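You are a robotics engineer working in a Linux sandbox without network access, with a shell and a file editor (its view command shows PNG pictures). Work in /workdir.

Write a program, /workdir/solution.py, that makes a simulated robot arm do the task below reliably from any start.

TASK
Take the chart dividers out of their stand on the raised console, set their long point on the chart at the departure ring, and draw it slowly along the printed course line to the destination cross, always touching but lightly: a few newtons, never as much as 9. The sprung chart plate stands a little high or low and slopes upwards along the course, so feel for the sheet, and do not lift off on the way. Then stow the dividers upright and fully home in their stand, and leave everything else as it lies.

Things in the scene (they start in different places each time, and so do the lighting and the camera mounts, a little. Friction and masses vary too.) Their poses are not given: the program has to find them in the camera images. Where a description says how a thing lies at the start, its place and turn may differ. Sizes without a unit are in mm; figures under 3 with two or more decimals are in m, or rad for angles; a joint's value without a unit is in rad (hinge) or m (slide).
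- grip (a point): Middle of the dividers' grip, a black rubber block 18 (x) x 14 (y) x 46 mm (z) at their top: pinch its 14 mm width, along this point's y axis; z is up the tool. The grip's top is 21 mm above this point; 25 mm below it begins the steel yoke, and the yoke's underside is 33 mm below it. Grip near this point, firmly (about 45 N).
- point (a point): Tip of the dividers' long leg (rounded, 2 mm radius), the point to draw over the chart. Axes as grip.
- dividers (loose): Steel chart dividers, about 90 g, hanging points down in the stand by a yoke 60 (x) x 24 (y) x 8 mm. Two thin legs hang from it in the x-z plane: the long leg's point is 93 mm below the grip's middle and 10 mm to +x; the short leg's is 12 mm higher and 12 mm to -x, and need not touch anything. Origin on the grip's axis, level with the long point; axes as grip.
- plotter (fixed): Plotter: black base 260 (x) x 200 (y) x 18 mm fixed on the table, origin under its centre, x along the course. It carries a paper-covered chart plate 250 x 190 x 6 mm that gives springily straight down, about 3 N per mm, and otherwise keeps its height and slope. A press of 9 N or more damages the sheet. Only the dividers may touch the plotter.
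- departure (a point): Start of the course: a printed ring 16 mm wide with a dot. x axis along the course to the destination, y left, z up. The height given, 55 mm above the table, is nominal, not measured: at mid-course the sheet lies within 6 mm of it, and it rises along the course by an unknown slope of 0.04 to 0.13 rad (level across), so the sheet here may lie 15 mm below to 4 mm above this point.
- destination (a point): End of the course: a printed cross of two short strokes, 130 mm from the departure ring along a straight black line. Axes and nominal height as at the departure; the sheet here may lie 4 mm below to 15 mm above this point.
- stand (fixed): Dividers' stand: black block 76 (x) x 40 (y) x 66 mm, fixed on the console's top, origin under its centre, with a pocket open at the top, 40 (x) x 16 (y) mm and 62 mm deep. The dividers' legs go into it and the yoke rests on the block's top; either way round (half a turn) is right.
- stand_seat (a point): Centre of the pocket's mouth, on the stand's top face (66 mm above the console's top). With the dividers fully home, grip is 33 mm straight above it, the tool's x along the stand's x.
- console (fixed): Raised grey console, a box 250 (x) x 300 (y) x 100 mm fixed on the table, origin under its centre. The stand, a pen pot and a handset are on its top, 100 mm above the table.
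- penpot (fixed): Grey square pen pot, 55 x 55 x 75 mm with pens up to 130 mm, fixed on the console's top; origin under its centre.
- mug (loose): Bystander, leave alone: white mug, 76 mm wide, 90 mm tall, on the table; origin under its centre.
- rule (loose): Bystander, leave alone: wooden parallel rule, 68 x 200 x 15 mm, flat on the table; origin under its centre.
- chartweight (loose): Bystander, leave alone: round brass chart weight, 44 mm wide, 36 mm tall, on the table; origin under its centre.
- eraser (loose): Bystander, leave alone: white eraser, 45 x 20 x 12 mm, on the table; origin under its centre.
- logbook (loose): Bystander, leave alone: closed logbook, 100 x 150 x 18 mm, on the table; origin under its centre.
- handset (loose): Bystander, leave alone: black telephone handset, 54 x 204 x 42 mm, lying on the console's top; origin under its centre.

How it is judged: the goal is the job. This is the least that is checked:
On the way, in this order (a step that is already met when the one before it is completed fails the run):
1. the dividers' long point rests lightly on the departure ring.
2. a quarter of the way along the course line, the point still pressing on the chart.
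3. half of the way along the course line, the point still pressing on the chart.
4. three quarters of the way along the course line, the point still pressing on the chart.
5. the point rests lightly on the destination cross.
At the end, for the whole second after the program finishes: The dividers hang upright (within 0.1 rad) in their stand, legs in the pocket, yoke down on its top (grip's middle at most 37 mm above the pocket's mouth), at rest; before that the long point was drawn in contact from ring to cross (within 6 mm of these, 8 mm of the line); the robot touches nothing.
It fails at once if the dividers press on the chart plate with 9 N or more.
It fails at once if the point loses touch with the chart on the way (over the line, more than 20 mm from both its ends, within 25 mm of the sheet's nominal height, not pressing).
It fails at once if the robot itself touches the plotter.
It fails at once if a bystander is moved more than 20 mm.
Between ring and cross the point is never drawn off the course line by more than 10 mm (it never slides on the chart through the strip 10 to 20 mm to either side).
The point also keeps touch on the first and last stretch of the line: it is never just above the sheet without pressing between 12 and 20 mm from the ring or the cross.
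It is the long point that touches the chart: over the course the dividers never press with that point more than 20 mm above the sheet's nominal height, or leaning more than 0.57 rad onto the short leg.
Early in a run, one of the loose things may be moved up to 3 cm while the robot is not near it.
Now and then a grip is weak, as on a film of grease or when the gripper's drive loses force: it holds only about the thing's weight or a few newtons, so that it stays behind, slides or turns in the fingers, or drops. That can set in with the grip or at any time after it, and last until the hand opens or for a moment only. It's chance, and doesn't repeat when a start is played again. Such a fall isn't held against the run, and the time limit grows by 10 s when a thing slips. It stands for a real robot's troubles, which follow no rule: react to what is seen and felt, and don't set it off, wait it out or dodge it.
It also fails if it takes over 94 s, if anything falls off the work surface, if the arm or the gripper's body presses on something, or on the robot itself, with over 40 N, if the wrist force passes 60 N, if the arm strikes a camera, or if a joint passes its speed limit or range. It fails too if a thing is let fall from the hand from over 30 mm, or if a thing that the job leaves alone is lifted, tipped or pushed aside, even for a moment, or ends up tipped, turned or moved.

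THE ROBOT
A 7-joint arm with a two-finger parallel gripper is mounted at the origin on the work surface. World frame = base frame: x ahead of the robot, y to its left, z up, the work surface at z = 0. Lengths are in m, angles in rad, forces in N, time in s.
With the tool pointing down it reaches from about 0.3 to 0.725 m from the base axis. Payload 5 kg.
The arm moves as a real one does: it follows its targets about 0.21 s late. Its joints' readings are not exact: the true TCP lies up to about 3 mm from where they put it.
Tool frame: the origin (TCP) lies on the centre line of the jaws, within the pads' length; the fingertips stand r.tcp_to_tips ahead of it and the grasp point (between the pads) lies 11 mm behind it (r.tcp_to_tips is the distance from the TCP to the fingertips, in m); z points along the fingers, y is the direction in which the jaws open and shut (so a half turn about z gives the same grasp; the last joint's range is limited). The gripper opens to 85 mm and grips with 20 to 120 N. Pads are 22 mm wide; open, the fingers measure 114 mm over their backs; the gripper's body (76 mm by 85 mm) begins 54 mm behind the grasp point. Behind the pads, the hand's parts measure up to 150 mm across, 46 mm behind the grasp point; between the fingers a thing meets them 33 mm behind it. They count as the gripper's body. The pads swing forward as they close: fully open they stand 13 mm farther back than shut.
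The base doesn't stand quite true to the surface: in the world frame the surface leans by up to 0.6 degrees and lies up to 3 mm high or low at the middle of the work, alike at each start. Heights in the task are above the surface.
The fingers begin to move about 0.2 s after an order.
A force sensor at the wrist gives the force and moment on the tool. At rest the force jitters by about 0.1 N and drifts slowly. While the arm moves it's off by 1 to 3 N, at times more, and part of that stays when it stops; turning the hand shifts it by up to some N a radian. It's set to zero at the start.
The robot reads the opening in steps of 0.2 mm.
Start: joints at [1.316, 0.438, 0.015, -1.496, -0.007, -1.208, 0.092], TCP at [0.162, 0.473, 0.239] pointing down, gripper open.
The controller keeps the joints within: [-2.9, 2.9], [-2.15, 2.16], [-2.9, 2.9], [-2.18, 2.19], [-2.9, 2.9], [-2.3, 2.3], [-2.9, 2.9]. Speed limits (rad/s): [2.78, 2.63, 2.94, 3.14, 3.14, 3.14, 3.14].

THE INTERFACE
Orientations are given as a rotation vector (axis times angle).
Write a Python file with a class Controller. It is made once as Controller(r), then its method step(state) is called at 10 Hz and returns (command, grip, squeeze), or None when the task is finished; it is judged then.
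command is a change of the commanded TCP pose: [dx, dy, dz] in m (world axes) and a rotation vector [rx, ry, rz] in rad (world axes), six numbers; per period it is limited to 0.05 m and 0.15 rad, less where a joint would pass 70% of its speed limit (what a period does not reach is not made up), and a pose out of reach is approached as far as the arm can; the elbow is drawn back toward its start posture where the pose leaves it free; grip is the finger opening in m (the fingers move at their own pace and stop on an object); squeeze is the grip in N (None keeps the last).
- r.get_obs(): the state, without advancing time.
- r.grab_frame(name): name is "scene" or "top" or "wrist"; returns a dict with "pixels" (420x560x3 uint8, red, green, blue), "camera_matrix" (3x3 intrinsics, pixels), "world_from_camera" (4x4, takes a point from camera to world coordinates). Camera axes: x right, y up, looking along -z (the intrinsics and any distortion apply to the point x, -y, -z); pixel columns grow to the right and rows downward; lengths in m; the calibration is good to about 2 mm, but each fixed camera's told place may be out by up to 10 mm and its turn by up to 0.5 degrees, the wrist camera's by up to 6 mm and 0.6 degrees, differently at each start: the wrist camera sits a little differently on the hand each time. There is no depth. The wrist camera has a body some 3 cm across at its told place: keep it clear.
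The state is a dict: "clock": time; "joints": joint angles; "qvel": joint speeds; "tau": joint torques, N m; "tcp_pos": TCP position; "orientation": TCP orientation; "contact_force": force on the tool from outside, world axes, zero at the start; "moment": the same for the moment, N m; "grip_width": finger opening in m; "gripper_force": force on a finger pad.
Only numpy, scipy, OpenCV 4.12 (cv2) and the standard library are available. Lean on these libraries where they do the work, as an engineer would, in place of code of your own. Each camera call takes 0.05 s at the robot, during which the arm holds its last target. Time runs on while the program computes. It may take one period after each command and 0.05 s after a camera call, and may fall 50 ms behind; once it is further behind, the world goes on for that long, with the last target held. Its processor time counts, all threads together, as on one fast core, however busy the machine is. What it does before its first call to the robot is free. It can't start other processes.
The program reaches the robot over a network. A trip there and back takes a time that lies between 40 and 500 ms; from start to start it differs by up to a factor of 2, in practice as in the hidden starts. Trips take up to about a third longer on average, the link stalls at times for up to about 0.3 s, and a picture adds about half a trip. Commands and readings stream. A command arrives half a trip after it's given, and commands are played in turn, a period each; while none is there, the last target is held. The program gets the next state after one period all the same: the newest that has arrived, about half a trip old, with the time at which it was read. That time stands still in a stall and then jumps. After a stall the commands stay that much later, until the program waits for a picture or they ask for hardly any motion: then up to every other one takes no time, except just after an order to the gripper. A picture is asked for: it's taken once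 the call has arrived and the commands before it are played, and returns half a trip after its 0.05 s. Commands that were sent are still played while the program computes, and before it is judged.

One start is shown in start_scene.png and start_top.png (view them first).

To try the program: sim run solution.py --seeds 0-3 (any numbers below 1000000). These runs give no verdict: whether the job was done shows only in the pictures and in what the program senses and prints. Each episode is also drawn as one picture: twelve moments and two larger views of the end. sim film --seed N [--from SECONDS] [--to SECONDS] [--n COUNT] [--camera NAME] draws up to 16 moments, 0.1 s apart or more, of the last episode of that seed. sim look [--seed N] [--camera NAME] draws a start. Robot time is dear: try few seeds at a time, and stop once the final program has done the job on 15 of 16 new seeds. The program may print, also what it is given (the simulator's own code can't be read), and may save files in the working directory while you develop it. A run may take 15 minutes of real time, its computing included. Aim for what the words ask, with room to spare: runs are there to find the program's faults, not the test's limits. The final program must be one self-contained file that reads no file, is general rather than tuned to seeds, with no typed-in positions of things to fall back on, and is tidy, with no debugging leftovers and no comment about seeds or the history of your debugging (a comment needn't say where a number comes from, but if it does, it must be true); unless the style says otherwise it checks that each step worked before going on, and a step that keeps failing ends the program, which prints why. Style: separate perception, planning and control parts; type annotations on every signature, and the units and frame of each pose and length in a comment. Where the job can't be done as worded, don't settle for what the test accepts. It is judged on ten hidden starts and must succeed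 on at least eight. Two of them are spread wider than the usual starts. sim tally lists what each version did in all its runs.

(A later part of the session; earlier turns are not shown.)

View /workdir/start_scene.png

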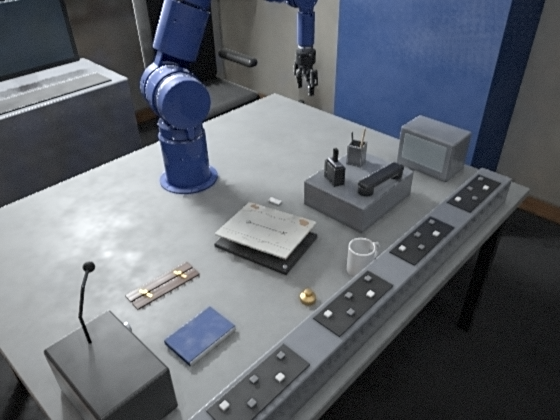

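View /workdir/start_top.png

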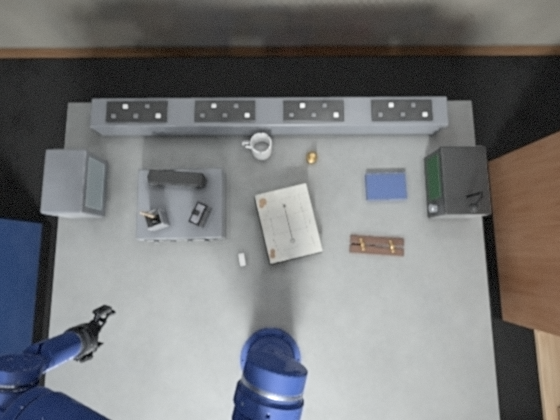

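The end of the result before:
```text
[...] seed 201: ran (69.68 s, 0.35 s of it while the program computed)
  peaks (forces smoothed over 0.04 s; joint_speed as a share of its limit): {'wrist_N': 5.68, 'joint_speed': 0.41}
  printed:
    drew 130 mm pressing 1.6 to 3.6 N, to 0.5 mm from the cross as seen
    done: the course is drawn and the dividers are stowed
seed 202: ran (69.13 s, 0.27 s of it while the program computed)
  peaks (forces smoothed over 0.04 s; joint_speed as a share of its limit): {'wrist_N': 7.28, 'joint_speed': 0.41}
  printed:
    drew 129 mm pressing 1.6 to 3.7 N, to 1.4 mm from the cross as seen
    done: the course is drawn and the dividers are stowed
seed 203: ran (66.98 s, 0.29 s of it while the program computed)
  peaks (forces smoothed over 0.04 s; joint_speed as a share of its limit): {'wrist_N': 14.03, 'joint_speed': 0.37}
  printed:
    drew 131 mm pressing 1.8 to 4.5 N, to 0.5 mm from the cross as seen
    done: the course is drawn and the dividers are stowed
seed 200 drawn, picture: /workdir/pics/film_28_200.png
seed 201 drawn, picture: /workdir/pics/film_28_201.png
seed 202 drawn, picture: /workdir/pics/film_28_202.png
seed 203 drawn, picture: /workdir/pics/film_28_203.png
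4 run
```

```bash
cd /workdir; sim run solution.py --seeds 204-207
```

```bash
cd /workdir; sim run solution.py --seeds 307,326,336,341
```

```text
seed 204: ran (66.6 s, 0.32 s of it while the program computed)
  peaks (forces smoothed over 0.04 s; joint_speed as a share of its limit): {'wrist_N': 8.19, 'joint_speed': 0.38}
  printed:
    drew 129 mm pressing 1.6 to 3.8 N, to 0.6 mm from the cross as seen
    done: the course is drawn and the dividers are stowed
seed 205: ran (74.94 s, 0.3 s of it while the program computed)
  peaks (forces smoothed over 0.04 s; joint_speed as a share of its limit): {'wrist_N': 7.22, 'joint_speed': 0.4}
  printed:
    drew 129 mm pressing 1.4 to 4.4 N, to 0.5 mm from the cross as seen
    the dividers have slipped by [-2.  0. 10.] mm and -0.01 rad
    done: the course is drawn and the dividers are stowed
seed 206: ran (69.46 s, 0.29 s of it while the program computed)
  peaks (forces smoothed over 0.04 s; joint_speed as a share of its limit): {'wrist_N': 5.44, 'joint_speed': 0.4}
  printed:
    drew 129 mm pressing 1.7 to 3.7 N, to 0.5 mm from the cross as seen
    done: the course is drawn and the dividers are stowed
seed 207: ran (68.3 s, 0.28 s of it while the program computed)
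  peaks (forces smoothed over 0.04 s; joint_speed as a share of its limit): {'wrist_N': 6.4, 'joint_speed': 0.37}
  printed:
    drew 130 mm pressing 1.6 to 3.7 N, to 0.6 mm from the cross as seen
    done: the course is drawn and the dividers are stowed
seed 204 drawn, picture: /workdir/pics/film_32_204.png
seed 205 drawn, picture: /workdir/pics/film_32_205.png
seed 206 drawn, picture: /workdir/pics/film_32_206.png
seed 207 drawn, picture: /workdir/pics/film_32_207.png
4 run
```

```text
seed 307: ran (77.28 s, 0.33 s of it while the program computed)
  peaks (forces smoothed over 0.04 s; joint_speed as a share of its limit): {'wrist_N': 18.26, 'joint_speed': 0.43}
  printed:
    gripping again: 22 N on 14 mm
    drew 129 mm pressing 1.7 to 3.9 N, to 0.6 mm from the cross as seen
    done: the course is drawn and the dividers are stowed
seed 326: ran (69.47 s, 0.26 s of it while the program computed)
  peaks (forces smoothed over 0.04 s; joint_speed as a share of its limit): {'wrist_N': 11.61, 'joint_speed': 0.37}
  printed:
    drew 132 mm pressing 1.7 to 4.2 N, to 0.5 mm from the cross as seen
    done: the course is drawn and the dividers are stowed
seed 336: ran (67.53 s, 0.24 s of it while the program computed)
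  peaks (forces smoothed over 0.04 s; joint_speed as a share of its limit): {'wrist_N': 5.89, 'joint_speed': 0.39}
  printed:
    drew 129 mm pressing 1.7 to 3.6 N, to 0.5 mm from the cross as seen
    done: the course is drawn and the dividers are stowed
seed 341: ran (73.86 s, 0.22 s of it while the program computed)
  peaks (forces smoothed over 0.04 s; joint_speed as a share of its limit): {'wrist_N': 14.9, 'joint_speed': 0.37}
  printed:
    drew 129 mm pressing 1.7 to 3.6 N, to 0.5 mm from the cross as seen
    done: the course is drawn and the dividers are stowed
seed 307 drawn, picture: /workdir/pics/film_36_307.png
seed 326 drawn, picture: /workdir/pics/film_36_326.png
seed 336 drawn, picture: /workdir/pics/film_36_336.png
seed 341 drawn, picture: /workdir/pics/film_36_341.png
4 run
```

```bash
cd /workdir; sim film --seed 205 --from 30 --to 60 --n 16 --camera wrist; sim run solution.py --seeds 208-211; ls pics | grep part
```

View /workdir/pics/part_4_205.png

View /workdir/pics/film_32_205.png

```text
picture: /workdir/pics/part_4_205.png
seed 208: ran (70.99 s, 0.3 s of it while the program computed)
  peaks (forces smoothed over 0.04 s; joint_speed as a share of its limit): {'wrist_N': 10.21, 'joint_speed': 0.42}
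  printed:
    drew 130 mm pressing 1.8 to 4.6 N, to 0.5 mm from the cross as seen
    done: the course is drawn and the dividers are stowed
seed 209: ran (67.73 s, 0.32 s of it while the program computed)
  peaks (forces smoothed over 0.04 s; joint_speed as a share of its limit): {'wrist_N': 9.44, 'joint_speed': 0.39}
  printed:
    drew 131 mm pressing 1.5 to 4.2 N, to 0.5 mm from the cross as seen
    done: the course is drawn and the dividers are stowed
seed 210: ran (67.23 s, 0.31 s of it while the program computed)
  peaks (forces smoothed over 0.04 s; joint_speed as a share of its limit): {'wrist_N': 13.64, 'joint_speed': 0.38}
  printed:
    drew 130 mm pressing 1.8 to 4.5 N, to 0.6 mm from the cross as seen
    done: the course is drawn and the dividers are stowed
seed 211: ran (67.87 s, 0.31 s of it while the program computed)
  peaks (forces smoothed over 0.04 s; joint_speed as a share of its limit): {'wrist_N': 11.19, 'joint_speed': 0.37}
  printed:
    drew 132 mm pressing 1.6 to 3.5 N, to 0.7 mm from the cross as seen
    done: the course is drawn and the dividers are stowed
seed 208 drawn, picture: /workdir/pics/film_40_208.png
seed 209 drawn, picture: /workdir/pics/film_40_209.png
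seed 210 drawn, picture: /workdir/pics/film_40_210.png
seed 211 drawn, picture: /workdir/pics/film_40_211.png
4 run
part_0_2.png
part_1_103.png
part_2_0.png
part_3_0.png
part_4_205.png
```

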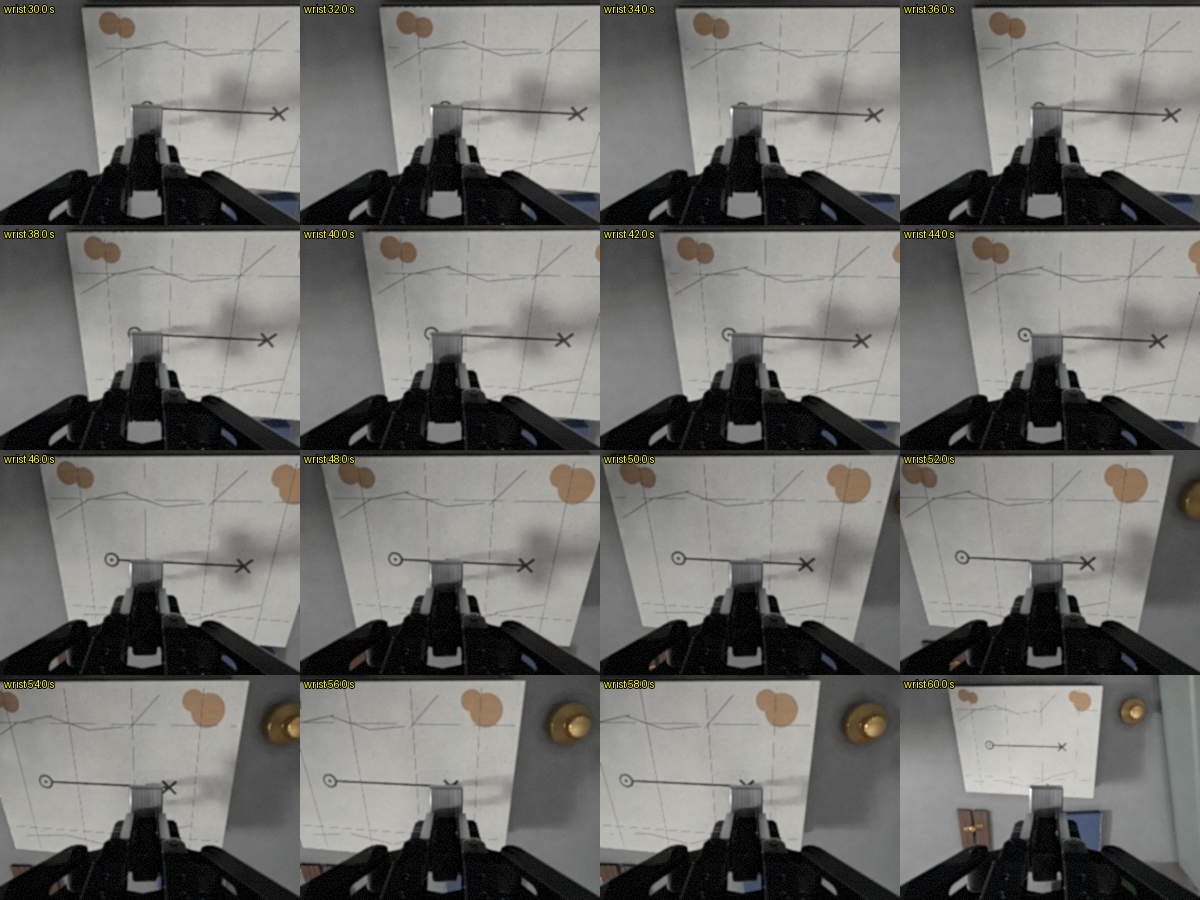

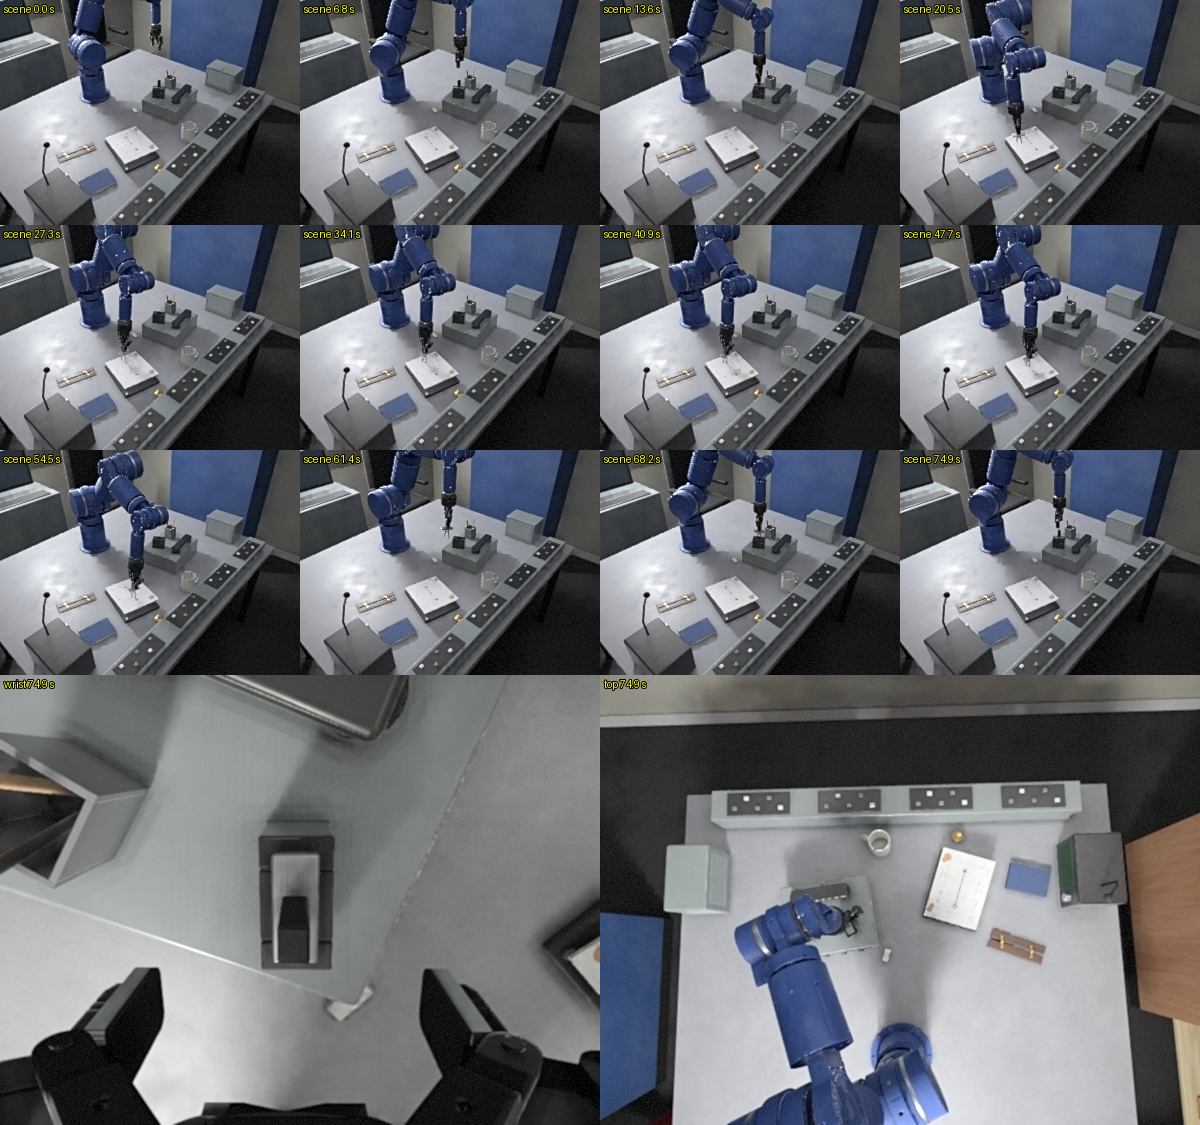

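```bash
cd /workdir; python3 - <<'E'
import cv2,glob,numpy as np
fs=[f for k in(28,32,36,40) for f in sorted(glob.glob(f'pics/film_{k}_*.png'))];print(len(fs))
T=[cv2.resize(cv2.imread(f)[675:],(660,248),interpolation=cv2.INTER_AREA) for f in fs];T+=[T[0]*0]*2
cv2.imwrite('m.png',np.vstack([np.hstack(T[i*3:i*3+3]) for i in range(6)]))
E
sim tally | tail -20; grep -n -i -E "seed|debug|open\(|todo" solution.py; wc -l solution.py
```

View /workdir/m.png

```text
16
version 1, dev/probe1.py: 1 runs, on seeds 0; peak wrist force 1 N, highest fall 0 mm, largest shift of a thing to be left alone 0 mm
version 2, dev/probe2.py: 1 runs, on seeds 0; peak wrist force 16 N, highest fall 0 mm, largest shift of a thing to be left alone 0 mm
version 3, dev/logged.py: 3 runs, on seeds 1-3; peak wrist force 34 N, highest fall 0 mm, largest shift of a thing to be left alone 0 mm
version 4, dev/logged.py: 4 runs, on seeds 1-2,4-5; peak wrist force 36 N, highest fall 0 mm, largest shift of a thing to be left alone 0 mm
version 5, dev/logged.py: 1 runs, on seeds 6; peak wrist force 2 N, highest fall 0 mm, largest shift of a thing to be left alone 0 mm
version 6, dev/logged.py: 4 runs, on seeds 6,21,23,43; peak wrist force 16 N, highest fall 0 mm, largest shift of a thing to be left alone 0 mm
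version 7, dev/logged.py: 4 runs, on seeds 100-103; peak wrist force 28 N, highest fall 0 mm, largest shift of a thing to be left alone 0 mm
version 8, dev/logged.py: 4 runs, on seeds 101,103-105; peak wrist force 19 N, highest fall 0 mm, largest shift of a thing to be left alone 0 mm
version 9, dev/logged.py: 1 runs, on seeds 0; peak wrist force 20 N, highest fall 0 mm, largest shift of a thing to be left alone 0 mm
version 10, dev/logged.py: 1 runs, on seeds 7; peak wrist force 13 N, highest fall 0 mm, largest shift of a thing to be left alone 0 mm
version 11, solution.py as it stands: 16 runs, on seeds 200-211,307,326,336,341; peak wrist force 18 N, highest fall 0 mm, largest shift of a thing to be left alone 0 mm
1115 solution.py
```

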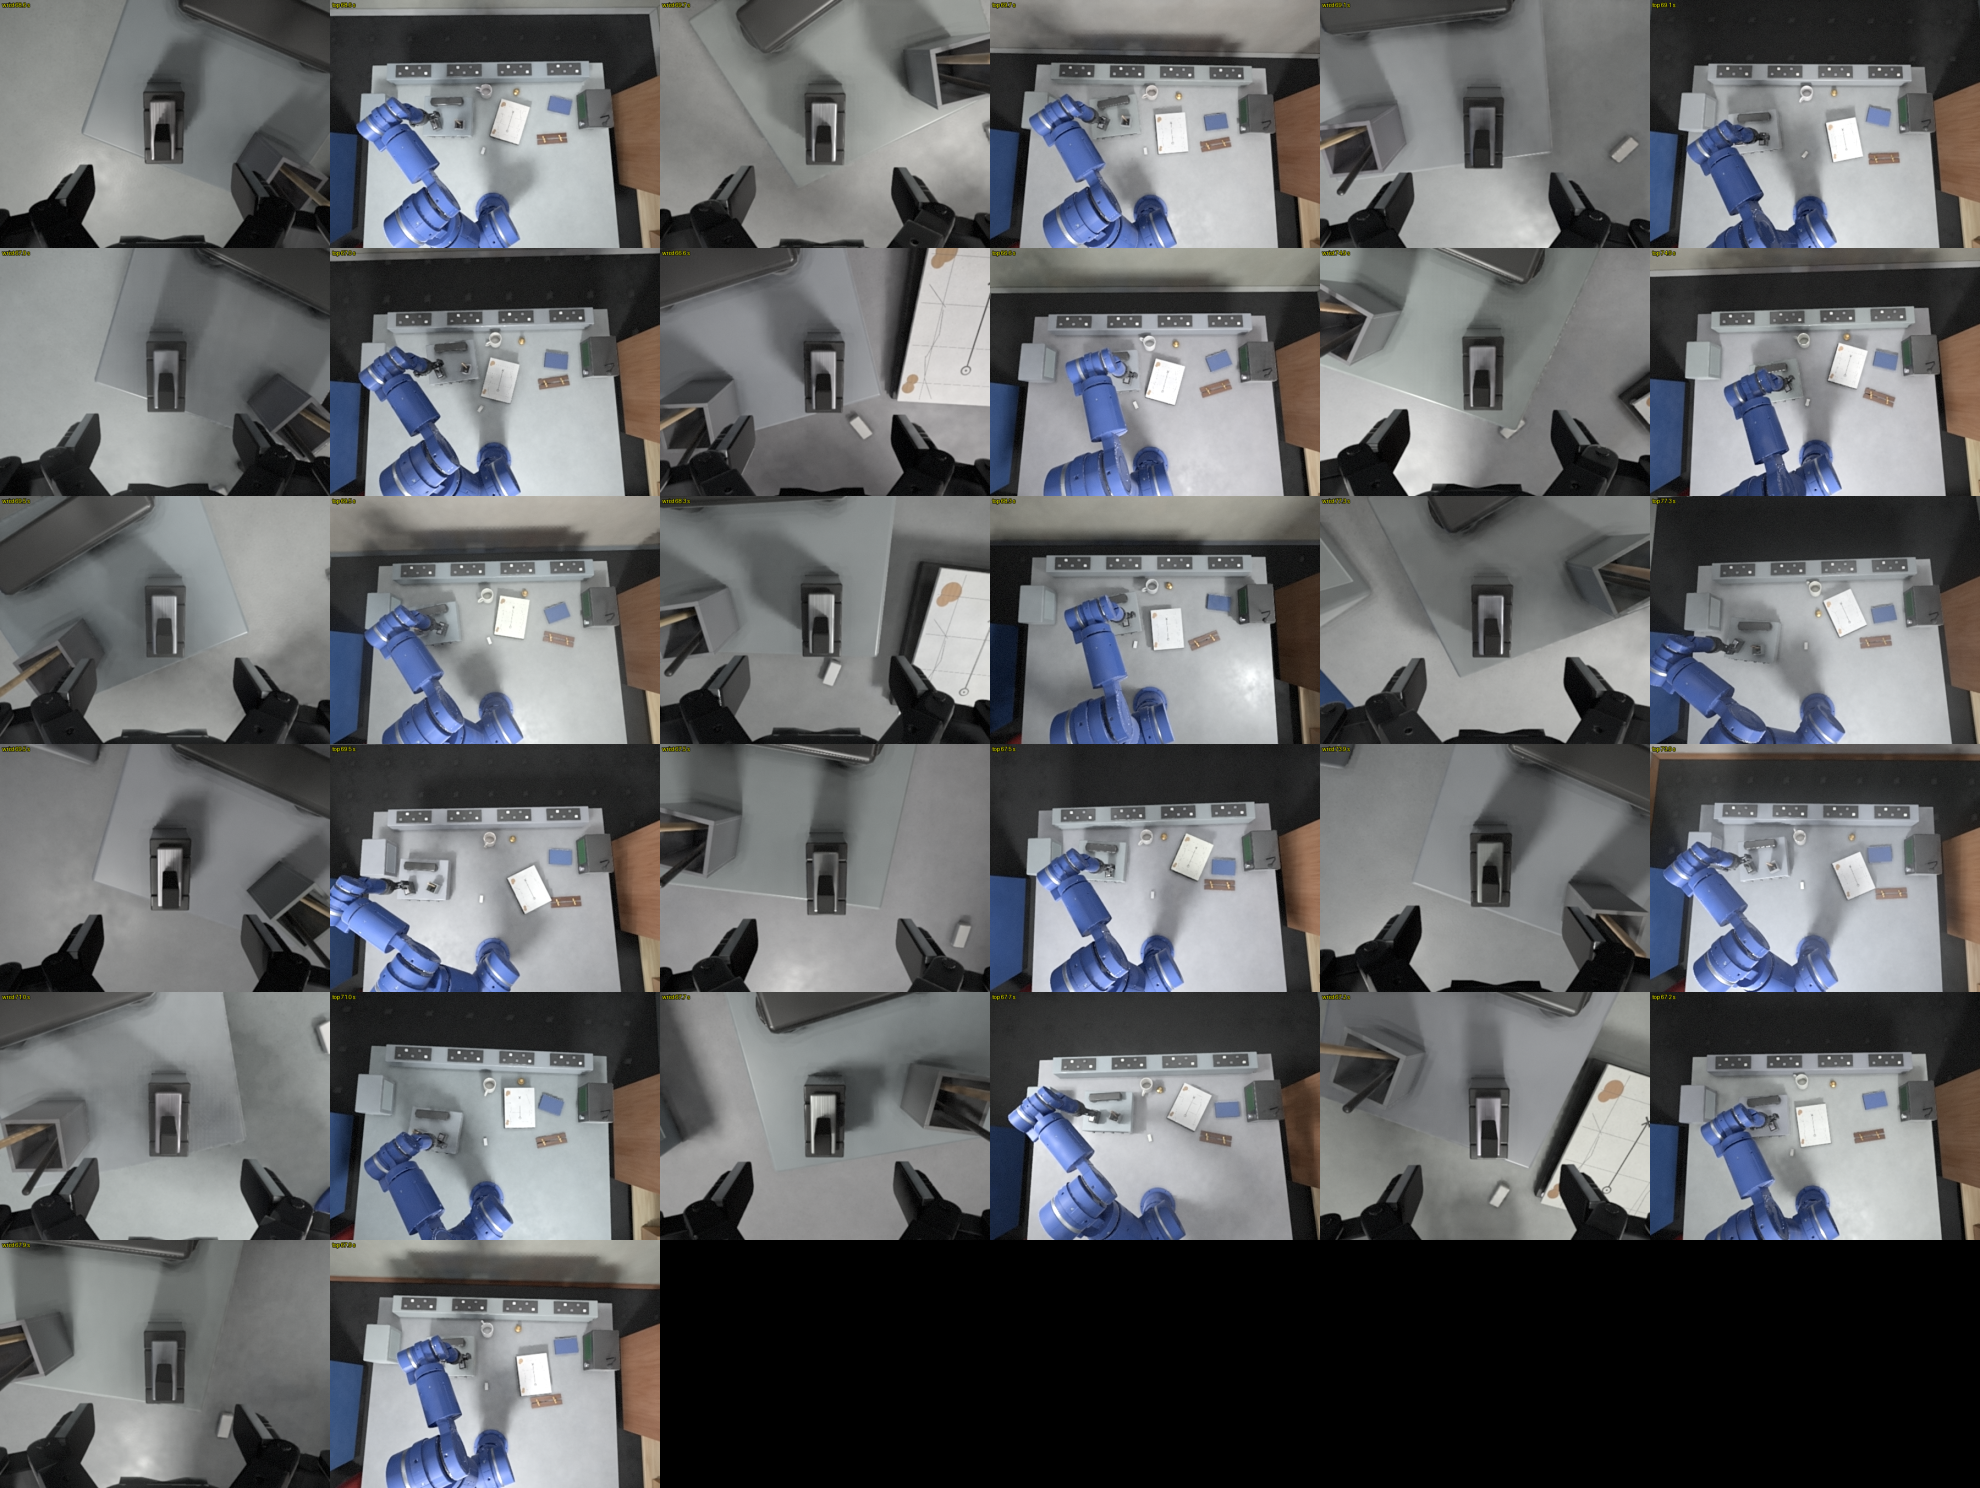

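```bash
cd /workdir; python3 - <<'E'
import ast,collections,re
src=open('solution.py').read();t=ast.parse(src)
top=[n.name for n in t.body if isinstance(n,(ast.FunctionDef,ast.ClassDef))]
print('duplicates',[k for k,v in collections.Counter(top).items() if v>1])
fs=[n for n in ast.walk(t) if isinstance(n,ast.FunctionDef)]
print('unannotated',[f.name for f in fs if f.returns is None or any(a.annotation is None for a in f.args.args if a.arg!='self')])
names=[f.name for f in fs]+re.findall(r'\b[A-Z][A-Z_]{3,}\b',src)
print('unused',sorted({n for n in names if len(re.findall(r'\b'+n+r'\b',src))<2}))
E
```

```text
duplicates []
unannotated []
unused ['INTER_AREA', 'INTER_CUBIC', 'TM_CCOEFF_NORMED', 'WARP_INVERSE_MAP']
```

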